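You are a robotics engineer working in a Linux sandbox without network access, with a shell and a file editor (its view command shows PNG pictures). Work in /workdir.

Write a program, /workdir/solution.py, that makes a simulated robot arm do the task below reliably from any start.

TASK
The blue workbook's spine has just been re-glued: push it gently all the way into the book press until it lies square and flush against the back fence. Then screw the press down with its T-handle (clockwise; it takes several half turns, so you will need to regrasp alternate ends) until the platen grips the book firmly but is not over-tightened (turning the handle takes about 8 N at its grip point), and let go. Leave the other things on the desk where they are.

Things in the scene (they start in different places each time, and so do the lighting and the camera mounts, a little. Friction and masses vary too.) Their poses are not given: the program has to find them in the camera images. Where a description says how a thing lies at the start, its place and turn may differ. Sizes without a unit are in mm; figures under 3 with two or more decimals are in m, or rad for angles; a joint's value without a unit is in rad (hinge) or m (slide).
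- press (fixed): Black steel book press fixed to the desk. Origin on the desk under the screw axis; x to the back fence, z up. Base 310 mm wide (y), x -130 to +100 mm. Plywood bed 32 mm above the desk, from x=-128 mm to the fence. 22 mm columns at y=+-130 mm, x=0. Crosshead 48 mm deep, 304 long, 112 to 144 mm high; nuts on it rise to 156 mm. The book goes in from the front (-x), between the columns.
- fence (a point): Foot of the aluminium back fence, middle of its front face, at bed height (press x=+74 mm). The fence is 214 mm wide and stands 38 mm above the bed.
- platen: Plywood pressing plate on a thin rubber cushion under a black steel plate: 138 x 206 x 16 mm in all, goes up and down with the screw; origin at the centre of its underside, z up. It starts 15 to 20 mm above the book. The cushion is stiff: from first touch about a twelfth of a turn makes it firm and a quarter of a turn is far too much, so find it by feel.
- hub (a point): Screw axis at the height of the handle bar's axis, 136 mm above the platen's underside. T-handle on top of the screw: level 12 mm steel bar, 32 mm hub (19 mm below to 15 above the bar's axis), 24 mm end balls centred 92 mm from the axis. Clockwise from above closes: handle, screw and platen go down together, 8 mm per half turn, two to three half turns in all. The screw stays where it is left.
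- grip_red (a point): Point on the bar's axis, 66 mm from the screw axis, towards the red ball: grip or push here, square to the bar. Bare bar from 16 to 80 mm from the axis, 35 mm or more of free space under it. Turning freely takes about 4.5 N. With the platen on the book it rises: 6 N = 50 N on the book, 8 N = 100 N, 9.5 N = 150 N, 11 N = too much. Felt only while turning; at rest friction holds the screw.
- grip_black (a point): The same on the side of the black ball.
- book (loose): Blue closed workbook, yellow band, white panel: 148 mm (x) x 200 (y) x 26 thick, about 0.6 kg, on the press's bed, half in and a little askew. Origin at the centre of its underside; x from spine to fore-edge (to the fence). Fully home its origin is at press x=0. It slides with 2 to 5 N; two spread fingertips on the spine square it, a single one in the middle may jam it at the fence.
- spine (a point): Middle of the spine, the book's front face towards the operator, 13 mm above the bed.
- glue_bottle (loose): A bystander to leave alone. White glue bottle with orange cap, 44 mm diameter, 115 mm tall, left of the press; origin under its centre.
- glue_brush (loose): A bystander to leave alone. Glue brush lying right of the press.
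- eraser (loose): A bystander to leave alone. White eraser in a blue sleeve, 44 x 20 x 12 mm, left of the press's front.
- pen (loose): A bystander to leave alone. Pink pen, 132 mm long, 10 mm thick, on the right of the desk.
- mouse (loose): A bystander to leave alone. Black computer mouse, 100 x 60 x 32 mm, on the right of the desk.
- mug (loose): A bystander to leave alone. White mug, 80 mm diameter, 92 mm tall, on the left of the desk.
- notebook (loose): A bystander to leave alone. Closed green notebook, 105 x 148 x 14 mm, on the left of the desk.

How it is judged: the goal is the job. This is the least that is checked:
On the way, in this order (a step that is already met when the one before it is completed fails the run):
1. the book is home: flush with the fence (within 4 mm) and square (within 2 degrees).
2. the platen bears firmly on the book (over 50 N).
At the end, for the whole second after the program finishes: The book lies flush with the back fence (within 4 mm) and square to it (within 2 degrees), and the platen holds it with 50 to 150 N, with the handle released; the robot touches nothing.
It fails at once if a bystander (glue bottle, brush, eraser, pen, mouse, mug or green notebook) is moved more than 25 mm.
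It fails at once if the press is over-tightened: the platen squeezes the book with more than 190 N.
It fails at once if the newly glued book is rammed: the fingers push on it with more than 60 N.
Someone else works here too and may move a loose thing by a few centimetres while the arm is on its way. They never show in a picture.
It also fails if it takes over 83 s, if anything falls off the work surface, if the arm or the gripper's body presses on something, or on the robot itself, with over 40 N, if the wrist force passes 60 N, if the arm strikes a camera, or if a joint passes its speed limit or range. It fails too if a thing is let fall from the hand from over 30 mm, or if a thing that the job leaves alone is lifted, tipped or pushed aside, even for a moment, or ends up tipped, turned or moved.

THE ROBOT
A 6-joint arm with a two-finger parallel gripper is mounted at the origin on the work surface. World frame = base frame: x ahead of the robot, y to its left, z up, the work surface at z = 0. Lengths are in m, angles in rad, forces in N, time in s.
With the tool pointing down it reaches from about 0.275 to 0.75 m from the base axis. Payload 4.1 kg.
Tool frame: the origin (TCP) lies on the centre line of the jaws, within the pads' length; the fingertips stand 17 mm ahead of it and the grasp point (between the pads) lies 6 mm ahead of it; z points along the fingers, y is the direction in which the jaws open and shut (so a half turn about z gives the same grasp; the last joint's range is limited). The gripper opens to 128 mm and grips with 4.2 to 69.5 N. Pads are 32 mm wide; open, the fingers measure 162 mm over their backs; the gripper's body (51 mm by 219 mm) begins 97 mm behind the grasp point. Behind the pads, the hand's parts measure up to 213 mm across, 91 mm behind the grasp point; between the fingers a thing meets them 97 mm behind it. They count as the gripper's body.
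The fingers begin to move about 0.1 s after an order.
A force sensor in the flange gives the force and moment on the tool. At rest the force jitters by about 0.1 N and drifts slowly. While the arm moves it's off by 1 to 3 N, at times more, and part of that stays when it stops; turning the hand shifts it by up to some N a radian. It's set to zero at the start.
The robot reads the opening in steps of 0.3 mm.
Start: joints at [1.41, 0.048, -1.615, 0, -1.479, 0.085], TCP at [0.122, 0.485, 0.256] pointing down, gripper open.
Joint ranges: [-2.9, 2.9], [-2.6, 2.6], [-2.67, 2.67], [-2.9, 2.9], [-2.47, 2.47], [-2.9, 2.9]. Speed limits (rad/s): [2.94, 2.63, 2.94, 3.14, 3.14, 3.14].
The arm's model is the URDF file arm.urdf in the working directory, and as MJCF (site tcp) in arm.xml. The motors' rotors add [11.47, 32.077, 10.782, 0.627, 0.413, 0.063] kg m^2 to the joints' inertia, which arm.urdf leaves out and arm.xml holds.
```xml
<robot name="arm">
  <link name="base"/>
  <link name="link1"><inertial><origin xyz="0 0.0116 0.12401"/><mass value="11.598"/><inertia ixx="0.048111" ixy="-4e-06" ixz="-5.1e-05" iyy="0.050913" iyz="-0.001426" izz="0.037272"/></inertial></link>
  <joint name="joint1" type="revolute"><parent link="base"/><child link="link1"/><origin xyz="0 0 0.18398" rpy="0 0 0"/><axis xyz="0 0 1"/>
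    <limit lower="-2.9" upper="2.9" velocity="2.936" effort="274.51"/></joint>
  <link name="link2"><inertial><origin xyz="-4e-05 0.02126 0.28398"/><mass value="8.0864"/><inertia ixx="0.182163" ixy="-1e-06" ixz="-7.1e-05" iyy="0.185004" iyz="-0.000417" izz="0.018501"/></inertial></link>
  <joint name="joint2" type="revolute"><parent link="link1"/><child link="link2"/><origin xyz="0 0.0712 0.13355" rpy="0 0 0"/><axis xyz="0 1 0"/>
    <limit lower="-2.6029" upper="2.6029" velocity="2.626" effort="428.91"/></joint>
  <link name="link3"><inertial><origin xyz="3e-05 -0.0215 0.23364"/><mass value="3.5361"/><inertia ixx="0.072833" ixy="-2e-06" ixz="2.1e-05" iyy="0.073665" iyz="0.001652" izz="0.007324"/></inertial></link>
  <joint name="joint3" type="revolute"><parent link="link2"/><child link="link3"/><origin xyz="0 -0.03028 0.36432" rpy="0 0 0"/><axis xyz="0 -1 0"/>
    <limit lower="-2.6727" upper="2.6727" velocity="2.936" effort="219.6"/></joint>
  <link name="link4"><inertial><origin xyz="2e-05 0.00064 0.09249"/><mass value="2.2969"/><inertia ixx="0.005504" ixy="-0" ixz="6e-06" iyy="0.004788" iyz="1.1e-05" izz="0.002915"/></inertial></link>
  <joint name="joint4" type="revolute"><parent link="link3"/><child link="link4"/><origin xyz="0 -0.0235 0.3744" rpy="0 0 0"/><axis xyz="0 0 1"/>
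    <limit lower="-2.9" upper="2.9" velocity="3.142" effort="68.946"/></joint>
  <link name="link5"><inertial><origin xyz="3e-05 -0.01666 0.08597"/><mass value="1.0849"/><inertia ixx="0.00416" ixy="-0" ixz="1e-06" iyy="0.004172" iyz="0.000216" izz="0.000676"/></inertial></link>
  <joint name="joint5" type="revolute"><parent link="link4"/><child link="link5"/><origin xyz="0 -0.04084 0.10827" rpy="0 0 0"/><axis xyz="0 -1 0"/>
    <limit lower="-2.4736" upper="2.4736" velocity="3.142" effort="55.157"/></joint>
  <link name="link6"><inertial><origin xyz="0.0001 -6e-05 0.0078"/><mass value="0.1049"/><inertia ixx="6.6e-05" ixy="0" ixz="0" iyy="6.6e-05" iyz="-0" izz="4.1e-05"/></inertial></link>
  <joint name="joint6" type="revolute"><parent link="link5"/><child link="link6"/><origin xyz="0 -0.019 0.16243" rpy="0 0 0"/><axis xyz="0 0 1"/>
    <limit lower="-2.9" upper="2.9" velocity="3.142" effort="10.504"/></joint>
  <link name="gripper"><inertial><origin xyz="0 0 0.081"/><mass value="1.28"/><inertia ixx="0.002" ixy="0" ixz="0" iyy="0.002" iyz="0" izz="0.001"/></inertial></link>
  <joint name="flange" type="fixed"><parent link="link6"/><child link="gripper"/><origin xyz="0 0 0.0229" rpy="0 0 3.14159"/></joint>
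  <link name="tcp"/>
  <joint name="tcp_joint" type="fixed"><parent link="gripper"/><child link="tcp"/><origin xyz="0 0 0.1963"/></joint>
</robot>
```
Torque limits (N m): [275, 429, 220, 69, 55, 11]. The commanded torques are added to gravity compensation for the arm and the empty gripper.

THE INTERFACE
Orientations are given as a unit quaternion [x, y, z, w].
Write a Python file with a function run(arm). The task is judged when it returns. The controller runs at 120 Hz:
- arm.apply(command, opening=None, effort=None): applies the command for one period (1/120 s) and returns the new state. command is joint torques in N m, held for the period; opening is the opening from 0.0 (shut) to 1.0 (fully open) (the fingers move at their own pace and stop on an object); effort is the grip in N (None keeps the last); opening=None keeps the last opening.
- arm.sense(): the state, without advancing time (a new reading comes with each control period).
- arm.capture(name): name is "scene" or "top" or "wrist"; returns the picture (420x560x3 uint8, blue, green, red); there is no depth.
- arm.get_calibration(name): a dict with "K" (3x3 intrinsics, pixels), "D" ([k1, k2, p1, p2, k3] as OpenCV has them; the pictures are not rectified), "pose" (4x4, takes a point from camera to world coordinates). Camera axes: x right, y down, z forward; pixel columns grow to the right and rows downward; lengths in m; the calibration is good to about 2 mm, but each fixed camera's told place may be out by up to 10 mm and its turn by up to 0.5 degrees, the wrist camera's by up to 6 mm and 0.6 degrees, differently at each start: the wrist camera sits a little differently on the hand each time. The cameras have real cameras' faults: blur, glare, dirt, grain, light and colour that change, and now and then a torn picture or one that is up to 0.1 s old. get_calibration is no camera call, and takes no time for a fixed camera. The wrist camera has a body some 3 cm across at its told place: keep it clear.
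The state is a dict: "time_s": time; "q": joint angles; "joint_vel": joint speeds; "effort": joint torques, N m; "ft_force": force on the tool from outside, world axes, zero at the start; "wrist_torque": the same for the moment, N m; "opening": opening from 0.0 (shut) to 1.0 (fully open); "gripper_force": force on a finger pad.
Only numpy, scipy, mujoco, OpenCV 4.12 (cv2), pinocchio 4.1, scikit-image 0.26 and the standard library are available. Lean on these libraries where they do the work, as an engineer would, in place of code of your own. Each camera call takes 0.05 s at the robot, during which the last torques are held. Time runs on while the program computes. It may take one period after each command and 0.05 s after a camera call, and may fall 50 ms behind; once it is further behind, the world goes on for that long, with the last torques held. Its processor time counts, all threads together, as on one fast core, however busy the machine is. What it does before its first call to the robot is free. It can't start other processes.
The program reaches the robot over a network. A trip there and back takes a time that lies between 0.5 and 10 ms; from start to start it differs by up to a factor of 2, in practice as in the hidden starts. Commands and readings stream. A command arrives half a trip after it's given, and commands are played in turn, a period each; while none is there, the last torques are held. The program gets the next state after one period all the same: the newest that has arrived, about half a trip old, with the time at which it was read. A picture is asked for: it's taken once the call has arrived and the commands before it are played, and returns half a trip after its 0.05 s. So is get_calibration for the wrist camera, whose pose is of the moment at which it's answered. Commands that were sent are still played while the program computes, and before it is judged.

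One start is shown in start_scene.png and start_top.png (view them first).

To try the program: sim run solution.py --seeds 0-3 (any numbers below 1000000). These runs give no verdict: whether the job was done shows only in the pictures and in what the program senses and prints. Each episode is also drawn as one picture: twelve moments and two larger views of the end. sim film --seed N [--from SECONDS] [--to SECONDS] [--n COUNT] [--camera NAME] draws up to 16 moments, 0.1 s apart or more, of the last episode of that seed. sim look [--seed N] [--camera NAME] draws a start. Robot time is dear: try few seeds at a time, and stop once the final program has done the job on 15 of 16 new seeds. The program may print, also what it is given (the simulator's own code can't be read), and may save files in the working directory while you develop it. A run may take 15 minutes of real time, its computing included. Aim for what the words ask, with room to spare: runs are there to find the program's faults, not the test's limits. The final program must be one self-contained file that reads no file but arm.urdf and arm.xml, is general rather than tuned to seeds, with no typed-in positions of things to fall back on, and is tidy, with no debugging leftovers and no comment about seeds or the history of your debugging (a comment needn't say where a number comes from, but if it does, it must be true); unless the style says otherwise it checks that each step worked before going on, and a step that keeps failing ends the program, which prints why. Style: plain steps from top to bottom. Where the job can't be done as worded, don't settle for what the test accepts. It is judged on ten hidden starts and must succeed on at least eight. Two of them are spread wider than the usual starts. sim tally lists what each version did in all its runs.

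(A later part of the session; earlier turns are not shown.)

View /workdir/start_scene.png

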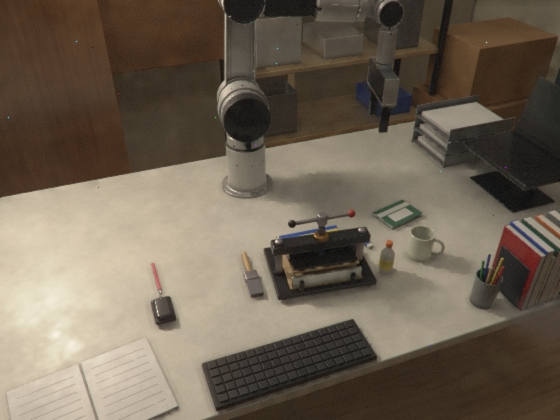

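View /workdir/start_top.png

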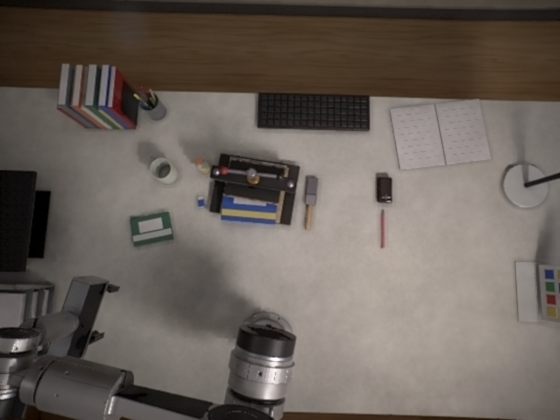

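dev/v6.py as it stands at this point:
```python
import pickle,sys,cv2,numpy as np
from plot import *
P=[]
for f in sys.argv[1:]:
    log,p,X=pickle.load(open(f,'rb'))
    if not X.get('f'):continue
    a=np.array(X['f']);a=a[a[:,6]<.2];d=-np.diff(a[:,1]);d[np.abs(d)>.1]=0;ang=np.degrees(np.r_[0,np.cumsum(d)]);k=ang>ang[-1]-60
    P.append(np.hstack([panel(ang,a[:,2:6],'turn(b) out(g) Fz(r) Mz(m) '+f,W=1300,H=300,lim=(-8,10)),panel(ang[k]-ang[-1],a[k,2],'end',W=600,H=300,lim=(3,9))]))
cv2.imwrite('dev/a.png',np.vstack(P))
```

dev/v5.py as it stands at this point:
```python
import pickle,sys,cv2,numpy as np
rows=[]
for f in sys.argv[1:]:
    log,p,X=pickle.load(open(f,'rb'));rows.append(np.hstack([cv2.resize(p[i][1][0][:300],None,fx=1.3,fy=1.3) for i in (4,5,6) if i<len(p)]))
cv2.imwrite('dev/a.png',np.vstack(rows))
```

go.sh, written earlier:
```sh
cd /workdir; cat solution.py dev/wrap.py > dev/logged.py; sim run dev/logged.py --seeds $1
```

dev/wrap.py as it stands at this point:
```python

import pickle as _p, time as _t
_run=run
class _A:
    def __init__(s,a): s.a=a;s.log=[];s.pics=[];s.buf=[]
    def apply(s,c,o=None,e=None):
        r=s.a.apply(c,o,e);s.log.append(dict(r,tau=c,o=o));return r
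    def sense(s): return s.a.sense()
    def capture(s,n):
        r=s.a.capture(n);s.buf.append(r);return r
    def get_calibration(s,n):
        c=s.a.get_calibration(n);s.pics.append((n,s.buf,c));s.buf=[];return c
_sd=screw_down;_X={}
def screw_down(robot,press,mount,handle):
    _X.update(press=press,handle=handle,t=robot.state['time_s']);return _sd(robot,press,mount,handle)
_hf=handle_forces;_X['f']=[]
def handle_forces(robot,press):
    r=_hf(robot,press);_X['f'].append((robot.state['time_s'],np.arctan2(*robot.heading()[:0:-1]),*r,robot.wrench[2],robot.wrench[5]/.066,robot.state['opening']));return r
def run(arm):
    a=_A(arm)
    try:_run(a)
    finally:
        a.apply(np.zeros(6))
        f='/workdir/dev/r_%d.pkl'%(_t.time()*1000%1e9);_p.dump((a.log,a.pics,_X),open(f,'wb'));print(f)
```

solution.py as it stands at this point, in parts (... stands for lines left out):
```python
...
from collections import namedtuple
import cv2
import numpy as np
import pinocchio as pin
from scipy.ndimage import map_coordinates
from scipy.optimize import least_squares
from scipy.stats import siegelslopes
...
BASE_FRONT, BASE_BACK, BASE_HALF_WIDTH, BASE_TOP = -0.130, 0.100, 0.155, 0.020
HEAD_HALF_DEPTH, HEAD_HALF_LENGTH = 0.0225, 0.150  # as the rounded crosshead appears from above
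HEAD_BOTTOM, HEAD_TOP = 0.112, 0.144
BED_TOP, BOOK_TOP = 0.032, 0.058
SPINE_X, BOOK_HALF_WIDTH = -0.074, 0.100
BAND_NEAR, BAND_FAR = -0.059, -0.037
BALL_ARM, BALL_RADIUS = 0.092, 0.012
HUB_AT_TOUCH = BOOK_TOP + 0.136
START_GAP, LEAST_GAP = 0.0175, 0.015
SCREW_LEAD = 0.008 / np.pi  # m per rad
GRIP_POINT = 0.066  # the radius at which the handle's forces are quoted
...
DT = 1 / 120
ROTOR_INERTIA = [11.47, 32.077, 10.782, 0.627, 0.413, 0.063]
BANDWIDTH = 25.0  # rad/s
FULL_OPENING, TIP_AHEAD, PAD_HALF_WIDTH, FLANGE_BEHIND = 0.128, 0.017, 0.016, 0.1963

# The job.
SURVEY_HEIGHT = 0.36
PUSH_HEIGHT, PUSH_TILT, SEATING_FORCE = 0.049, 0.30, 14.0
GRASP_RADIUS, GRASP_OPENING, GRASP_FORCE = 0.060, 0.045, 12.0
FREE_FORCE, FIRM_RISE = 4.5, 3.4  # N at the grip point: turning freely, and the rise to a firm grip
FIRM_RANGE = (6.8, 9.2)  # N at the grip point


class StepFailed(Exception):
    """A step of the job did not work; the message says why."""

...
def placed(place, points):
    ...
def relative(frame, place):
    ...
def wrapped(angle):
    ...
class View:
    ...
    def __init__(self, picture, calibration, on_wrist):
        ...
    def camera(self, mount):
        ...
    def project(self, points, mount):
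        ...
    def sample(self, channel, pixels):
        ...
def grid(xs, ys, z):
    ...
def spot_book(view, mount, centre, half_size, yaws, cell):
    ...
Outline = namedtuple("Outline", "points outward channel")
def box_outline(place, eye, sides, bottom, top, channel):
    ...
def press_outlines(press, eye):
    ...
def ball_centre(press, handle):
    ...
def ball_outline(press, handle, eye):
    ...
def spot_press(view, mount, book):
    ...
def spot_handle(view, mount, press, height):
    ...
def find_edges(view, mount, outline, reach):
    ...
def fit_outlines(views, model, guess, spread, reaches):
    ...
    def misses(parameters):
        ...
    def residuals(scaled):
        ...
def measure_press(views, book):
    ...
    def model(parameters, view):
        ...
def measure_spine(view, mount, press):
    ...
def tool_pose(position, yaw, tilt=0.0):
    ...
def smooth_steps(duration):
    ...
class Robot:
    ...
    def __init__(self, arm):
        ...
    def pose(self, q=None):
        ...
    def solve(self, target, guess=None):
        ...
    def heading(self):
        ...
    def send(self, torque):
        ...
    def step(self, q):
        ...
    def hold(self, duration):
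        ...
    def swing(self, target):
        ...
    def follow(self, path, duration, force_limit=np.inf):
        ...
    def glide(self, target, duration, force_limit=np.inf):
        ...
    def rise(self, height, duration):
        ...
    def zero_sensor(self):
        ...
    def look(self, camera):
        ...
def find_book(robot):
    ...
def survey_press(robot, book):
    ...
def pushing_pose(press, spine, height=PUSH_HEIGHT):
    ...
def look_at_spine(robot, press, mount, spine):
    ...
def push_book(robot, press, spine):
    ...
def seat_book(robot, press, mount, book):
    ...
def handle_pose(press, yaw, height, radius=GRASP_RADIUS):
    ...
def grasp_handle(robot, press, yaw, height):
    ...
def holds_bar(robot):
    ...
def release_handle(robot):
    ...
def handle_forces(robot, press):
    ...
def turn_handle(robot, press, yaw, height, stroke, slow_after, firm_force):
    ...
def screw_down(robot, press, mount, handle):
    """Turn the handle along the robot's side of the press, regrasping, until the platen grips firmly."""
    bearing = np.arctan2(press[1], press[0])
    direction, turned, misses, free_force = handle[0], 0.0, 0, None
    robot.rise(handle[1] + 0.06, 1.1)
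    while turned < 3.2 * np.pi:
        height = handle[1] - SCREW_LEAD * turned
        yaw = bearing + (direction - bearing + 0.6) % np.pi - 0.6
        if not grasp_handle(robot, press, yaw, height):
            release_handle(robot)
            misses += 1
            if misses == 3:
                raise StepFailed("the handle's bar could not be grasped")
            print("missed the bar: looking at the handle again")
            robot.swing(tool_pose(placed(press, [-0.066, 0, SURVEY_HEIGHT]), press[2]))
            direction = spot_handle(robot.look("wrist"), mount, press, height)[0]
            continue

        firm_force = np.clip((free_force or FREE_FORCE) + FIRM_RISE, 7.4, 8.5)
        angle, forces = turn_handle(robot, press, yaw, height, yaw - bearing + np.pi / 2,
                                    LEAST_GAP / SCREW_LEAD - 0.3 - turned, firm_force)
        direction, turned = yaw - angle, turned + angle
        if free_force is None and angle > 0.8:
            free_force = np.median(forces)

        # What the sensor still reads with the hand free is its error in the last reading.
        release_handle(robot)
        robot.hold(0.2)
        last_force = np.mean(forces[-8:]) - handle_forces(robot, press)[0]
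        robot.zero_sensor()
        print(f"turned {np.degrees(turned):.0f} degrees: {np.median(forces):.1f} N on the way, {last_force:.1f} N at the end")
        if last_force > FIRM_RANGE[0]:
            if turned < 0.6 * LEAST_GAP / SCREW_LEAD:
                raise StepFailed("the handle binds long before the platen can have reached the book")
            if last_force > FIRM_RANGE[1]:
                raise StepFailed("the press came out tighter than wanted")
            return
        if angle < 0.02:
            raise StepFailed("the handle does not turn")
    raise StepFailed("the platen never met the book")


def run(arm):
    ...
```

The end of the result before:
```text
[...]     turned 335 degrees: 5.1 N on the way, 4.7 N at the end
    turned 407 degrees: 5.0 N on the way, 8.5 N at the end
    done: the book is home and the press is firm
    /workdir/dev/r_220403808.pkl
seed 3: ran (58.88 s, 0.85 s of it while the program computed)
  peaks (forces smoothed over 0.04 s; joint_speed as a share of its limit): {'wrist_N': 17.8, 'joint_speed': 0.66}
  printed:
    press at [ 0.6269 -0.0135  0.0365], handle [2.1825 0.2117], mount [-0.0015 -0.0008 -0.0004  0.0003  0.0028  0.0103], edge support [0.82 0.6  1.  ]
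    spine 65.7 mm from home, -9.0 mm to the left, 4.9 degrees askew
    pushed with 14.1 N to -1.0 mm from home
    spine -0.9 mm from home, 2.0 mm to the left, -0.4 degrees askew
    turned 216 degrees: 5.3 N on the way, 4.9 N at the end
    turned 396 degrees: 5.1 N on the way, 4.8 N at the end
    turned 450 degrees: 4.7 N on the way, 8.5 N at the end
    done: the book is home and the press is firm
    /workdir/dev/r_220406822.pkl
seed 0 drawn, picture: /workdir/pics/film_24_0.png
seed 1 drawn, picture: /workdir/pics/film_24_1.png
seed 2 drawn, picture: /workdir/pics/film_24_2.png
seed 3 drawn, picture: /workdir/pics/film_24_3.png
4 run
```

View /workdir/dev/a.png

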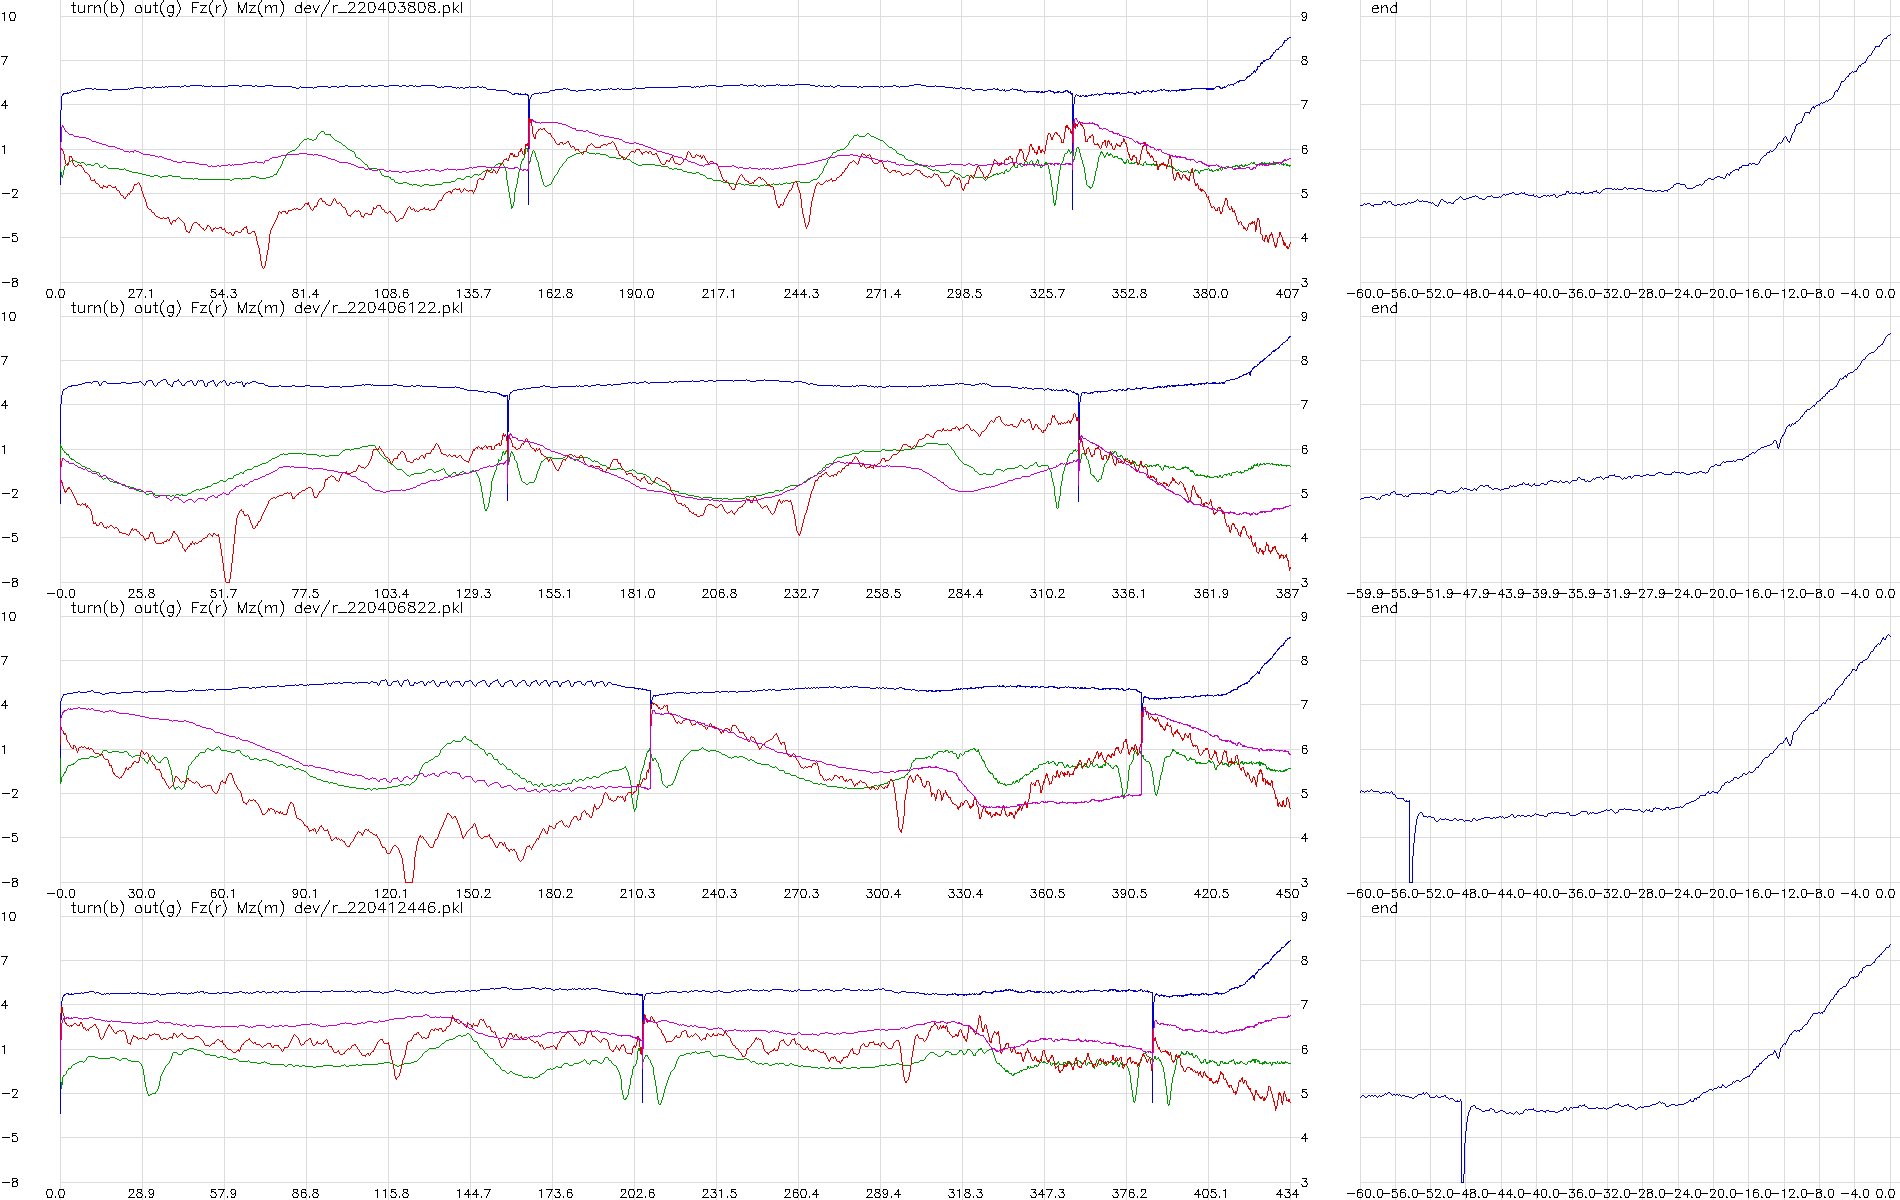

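```bash
cd /workdir; sed -i 's/FIRM_RISE = 4.5, 3.4/FIRM_RISE = 4.5, 3.1/; s/FIRM_RISE, 7.4, 8.5)/FIRM_RISE, 7.6, 8.3)/' solution.py
python3 - <<'E'
w=open('dev/wrap.py').read()
w=w.replace("return _sd(robot,press,mount,handle)","""_sd(robot,press,mount,handle)
    print('t',robot.state['time_s']);robot.opening=.128
    robot.swing(tool_pose(placed(press,[-.15,0,.29]),press[2]));look_at_spine(robot,press,mount,(SPINE_X,))
_sb=seat_book
def seat_book(robot,press,mount,book):
    print('survey book',relative(press,book).round(3));_sb(robot,press,mount,book)""")
open('dev/wrap.py','w').write(w)
E
mkdir -p dev/old; mv dev/r_* dev/old; sh dev/go.sh 4-9; python3 dev/v6.py dev/r_*
```

View /workdir/dev/a.png

View /workdir/pics/film_24_3.png

```text
seed 4: ran (62.6 s, 1.15 s of it while the program computed)
  peaks (forces smoothed over 0.04 s; joint_speed as a share of its limit): {'wrist_N': 16.01, 'joint_speed': 0.66}
  printed:
    press at [ 0.5945 -0.0763 -0.2312], handle [1.18   0.2093], mount [-0.0002  0.002  -0.0066  0.0012  0.001   0.0035], edge support [0.93 0.68 1.  ]
    survey book [-0.064  0.001  0.161]
    spine 67.5 mm from home, -6.0 mm to the left, 7.5 degrees askew
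    pushed with 13.4 N to -1.3 mm from home
    spine -2.0 mm from home, 1.0 mm to the left, -0.0 degrees askew
    turned 165 degrees: 5.2 N on the way, 4.7 N at the end
    turned 345 degrees: 5.1 N on the way, 4.8 N at the end
    turned 408 degrees: 4.9 N on the way, 8.4 N at the end
    t 54.5417
    stopped: the book's spine could not be made out
    /workdir/dev/r_220542337.pkl
seed 5: ran (64.67 s, 0.89 s of it while the program computed)
  peaks (forces smoothed over 0.04 s; joint_speed as a share of its limit): {'wrist_N': 14.57, 'joint_speed': 0.66}
  printed:
    press at [ 0.5217  0.1507 -0.1233], handle [2.0785 0.2112], mount [-0.0022  0.0041 -0.0035 -0.0018 -0.0002 -0.0008], edge support [0.88 0.71 1.  ]
    survey book [-0.061 -0.011 -0.191]
    spine 66.1 mm from home, 11.0 mm to the left, -9.3 degrees askew
    pushed with 13.8 N to -1.2 mm from home
    spine -1.5 mm from home, -1.0 mm to the left, 0.0 degrees askew
    turned 193 degrees: 5.2 N on the way, 4.9 N at the end
    turned 373 degrees: 5.1 N on the way, 4.8 N at the end
    turned 451 degrees: 5.3 N on the way, 8.4 N at the end
    t 56.8167
    stopped: the book's spine could not be made out
    /workdir/dev/r_220554844.pkl
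seed 6: ran (56.44 s, 0.99 s of it while the program computed)
  peaks (forces smoothed over 0.04 s; joint_speed as a share of its limit): {'wrist_N': 17.75, 'joint_speed': 0.66}
  printed:
    press at [ 0.5894 -0.024  -0.0681], handle [0.8161 0.207 ], mount [-0.0025 -0.001   0.0024  0.0028  0.0025  0.0021], edge support [0.84 0.69 0.88]
    survey book [-0.059  0.003  0.068]
    spine 60.8 mm from home, -2.0 mm to the left, 3.6 degrees askew
    pushed with 14.4 N to -2.3 mm from home
    spine -2.0 mm from home, 1.0 mm to the left, -0.0 degrees askew
    turned 139 degrees: 5.0 N on the way, 4.7 N at the end
    turned 319 degrees: 5.2 N on the way, 4.7 N at the end
    turned 373 degrees: 5.2 N on the way, 8.3 N at the end
    t 52.125
    spine -1.0 mm from home, 8.0 mm to the left, -0.0 degrees askew
    done: the book is home and the press is firm
    /workdir/dev/r_220534943.pkl
seed 7: ran (62.77 s, 1.12 s of it while the program computed)
  peaks (forces smoothed over 0.04 s; joint_speed as a share of its limit): {'wrist_N': 16.14, 'joint_speed': 0.66}
  printed:
    press at [ 0.6156  0.171  -0.1492], handle [1.7032 0.2094], mount [ 0.0019 -0.0004 -0.0008  0.0046 -0.0025  0.002 ], edge support [0.86 0.68 1.  ]
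    survey book [-0.052 -0.     0.062]
    spine 53.3 mm from home, -14.0 mm to the left, 6.1 degrees askew
    pushed with 13.9 N to -1.1 mm from home
    spine -2.0 mm from home, 1.0 mm to the left, -0.0 degrees askew
    turned 172 degrees: 5.0 N on the way, 4.5 N at the end
    turned 352 degrees: 4.9 N on the way, 4.7 N at the end
    turned 433 degrees: 4.7 N on the way, 8.1 N at the end
    t 54.8583
    stopped: the book's spine could not be made out
    /workdir/dev/r_220548969.pkl
seed 8: ran (60.66 s, 0.83 s of it while the program computed)
  peaks (forces smoothed over 0.04 s; joint_speed as a share of its limit): {'wrist_N': 16.63, 'joint_speed': 0.66}
  printed:
    press at [0.5697 0.108  0.1556], handle [1.2046 0.2082], mount [ 0.001  -0.0015 -0.0019  0.0009 -0.0032  0.0006], edge support [0.78 0.63 1.  ]
    survey book [-0.068 -0.001 -0.156]
    spine 67.3 mm from home, 10.0 mm to the left, -7.8 degrees askew
    pushed with 13.4 N to -1.4 mm from home
    spine -1.0 mm from home, 0.0 mm to the left, -0.0 degrees askew
    turned 148 degrees: 5.2 N on the way, 4.8 N at the end
    turned 328 degrees: 5.2 N on the way, 4.8 N at the end
    turned 386 degrees: 4.9 N on the way, 8.3 N at the end
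    t 52.825
    stopped: the book's spine could not be made out
    /workdir/dev/r_220636379.pkl
seed 9: ran (61.76 s, 0.92 s of it while the program computed)
  peaks (forces smoothed over 0.04 s; joint_speed as a share of its limit): {'wrist_N': 15.86, 'joint_speed': 0.66}
  printed:
    press at [ 0.5221 -0.1652  0.1554], handle [1.4268 0.2095], mount [-0.003  -0.0019  0.0004 -0.0073 -0.0013  0.0009], edge support [0.76 0.65 0.96]
    survey book [-0.048 -0.    -0.155]
    spine 50.7 mm from home, 16.0 mm to the left, -9.6 degrees askew
    pushed with 13.0 N to -1.2 mm from home
    spine -1.5 mm from home, 2.0 mm to the left, 0.0 degrees askew
    turned 189 degrees: 5.0 N on the way, 4.7 N at the end
    turned 369 degrees: 5.0 N on the way, 4.8 N at the end
    turned 401 degrees: 5.6 N on the way, 8.1 N at the end
    t 53.7917
    stopped: the book's spine could not be made out
    /workdir/dev/r_220647397.pkl
seed 4 drawn, picture: /workdir/pics/film_30_4.png
seed 5 drawn, picture: /workdir/pics/film_30_5.png
seed 6 drawn, picture: /workdir/pics/film_30_6.png
seed 7 drawn, picture: /workdir/pics/film_30_7.png
seed 8 drawn, picture: /workdir/pics/film_30_8.png
seed 9 drawn, picture: /workdir/pics/film_30_9.png
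6 run
```

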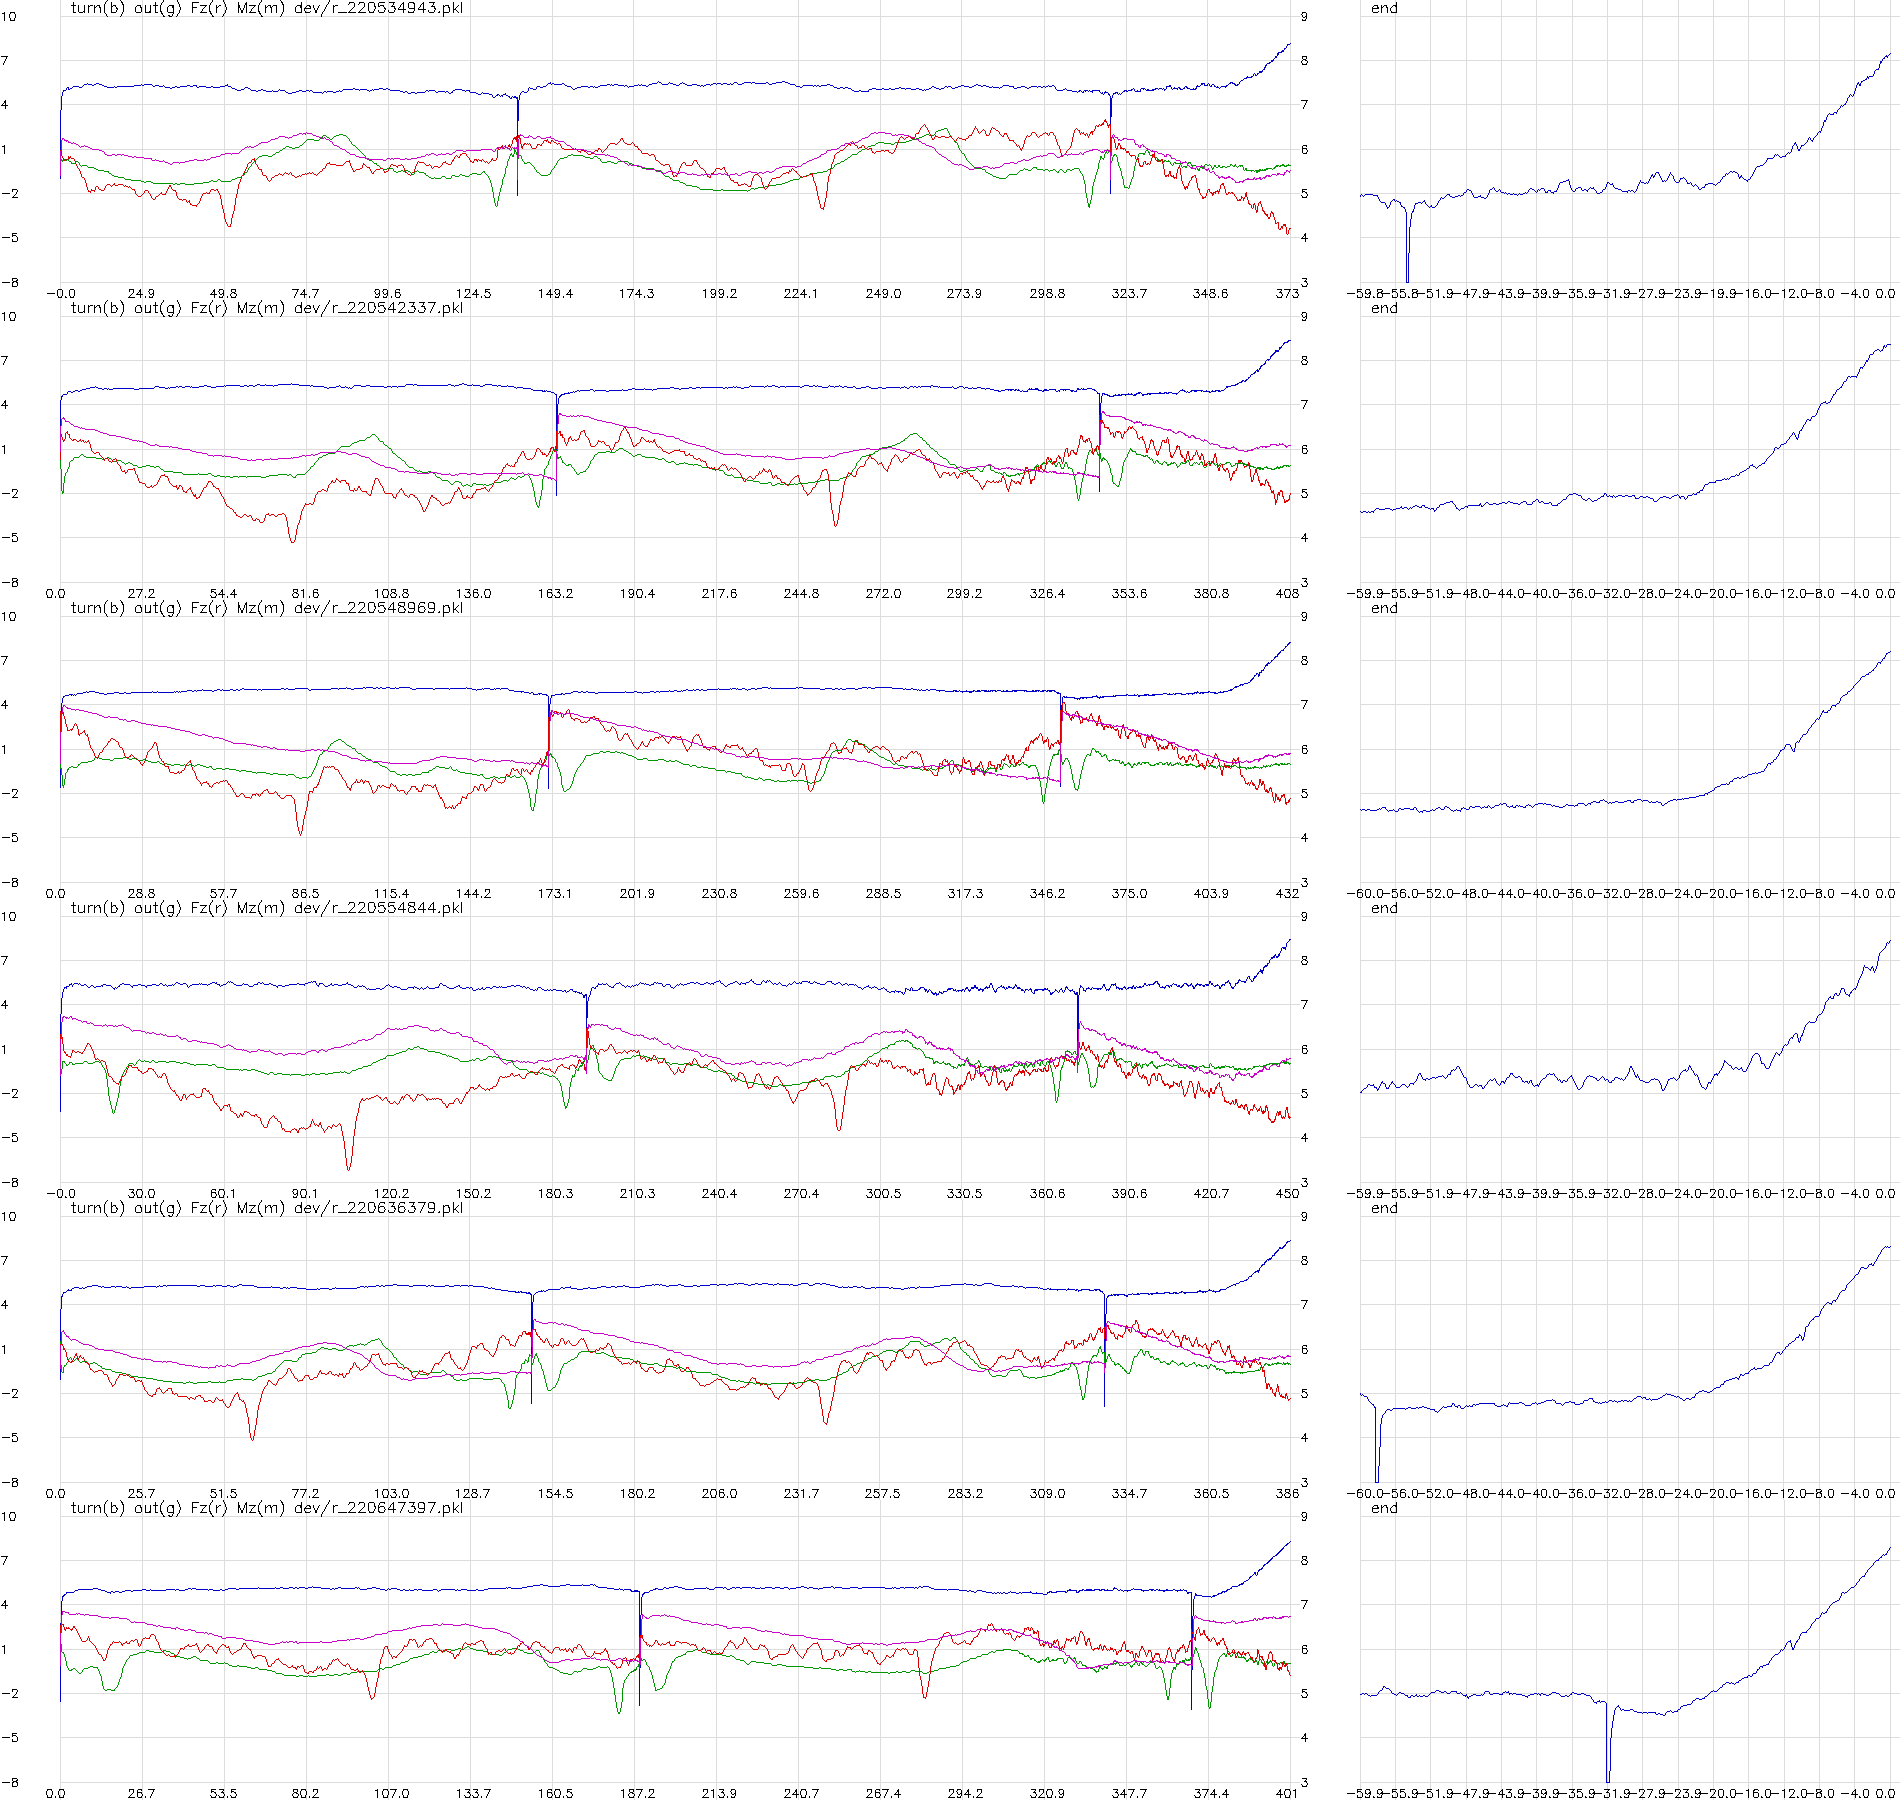

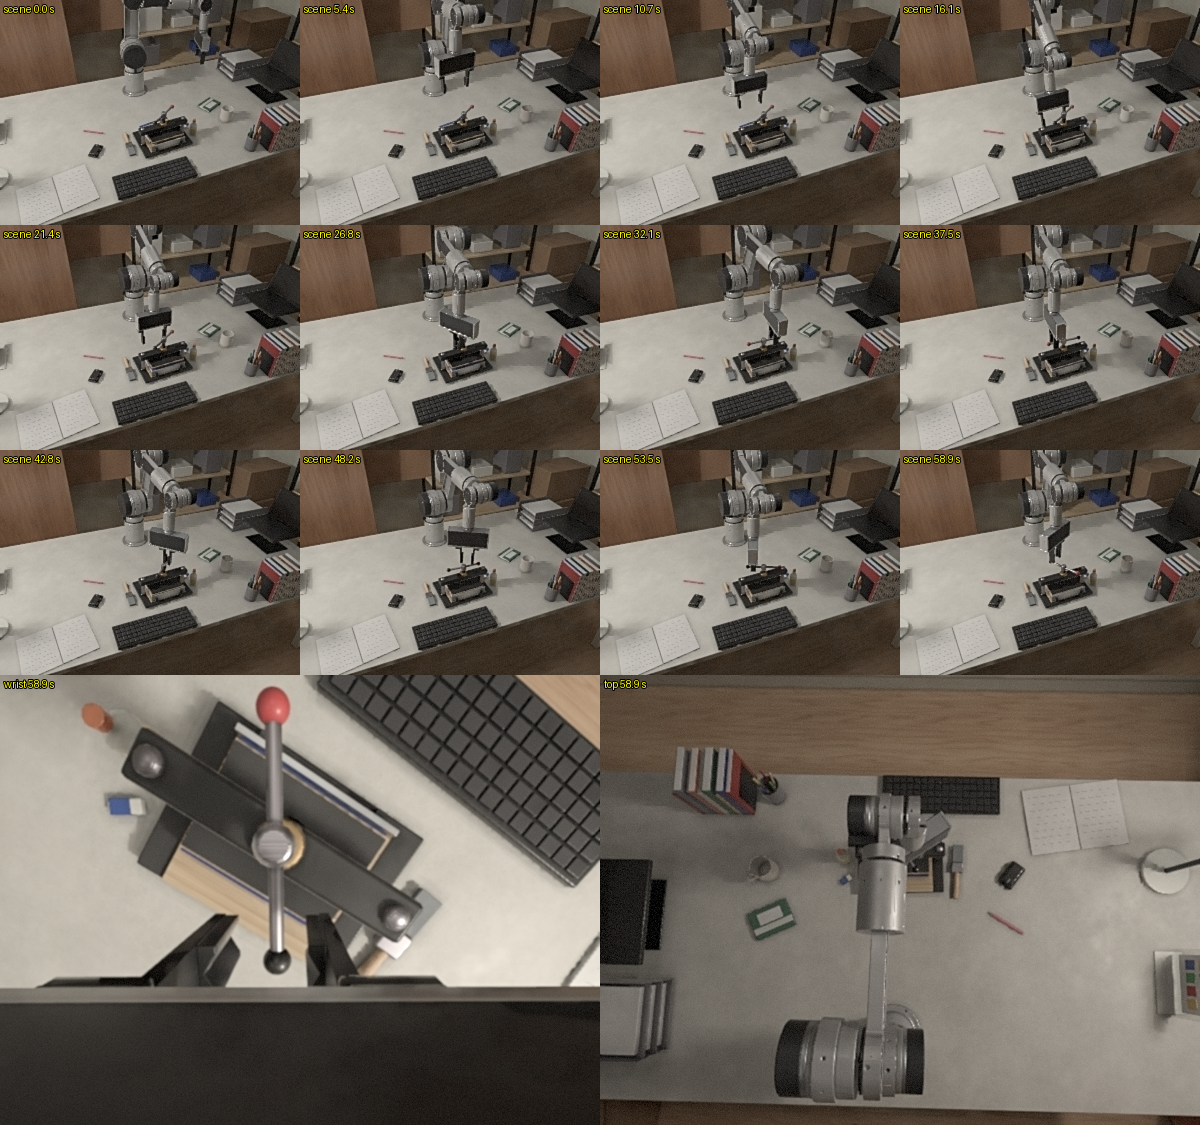

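```bash
cd /workdir; cat > dev/v5.py <<'E'
import pickle,sys,cv2,numpy as np
rows=[]
for f in sys.argv[1:]:
    log,p,X=pickle.load(open(f,'rb'));rows.append(np.hstack([p[i][1][0][:260] for i in (4,5,6)]))
cv2.imwrite('dev/a.png',np.vstack(rows))
E
python3 dev/v5.py dev/r_*.pkl; sim tally
```

View /workdir/dev/a.png

```text
version 1, dev/p0.py: 12 runs, on seeds 0-11; peak wrist force 0 N, highest fall 0 mm, largest shift of a thing to be left alone 0 mm
version 2, dev/p1.py: 4 runs, on seeds 0-3; peak wrist force 1 N, highest fall 0 mm, largest shift of a thing to be left alone 0 mm
version 3, dev/logged.py: 2 runs, on seeds 0-1; peak wrist force 17 N, highest fall 0 mm, largest shift of a thing to be left alone 0 mm
version 4, dev/logged.py: 2 runs, on seeds 0-1; peak wrist force 19 N, highest fall 0 mm, largest shift of a thing to be left alone 0 mm
version 5, dev/logged.py: 4 runs, on seeds 0-3; peak wrist force 18 N, highest fall 0 mm, largest shift of a thing to be left alone 0 mm
version 6, dev/logged.py: 6 runs, on seeds 4-9; peak wrist force 18 N, highest fall 0 mm, largest shift of a thing to be left alone 0 mm
The program as it stands hasn't run.
```

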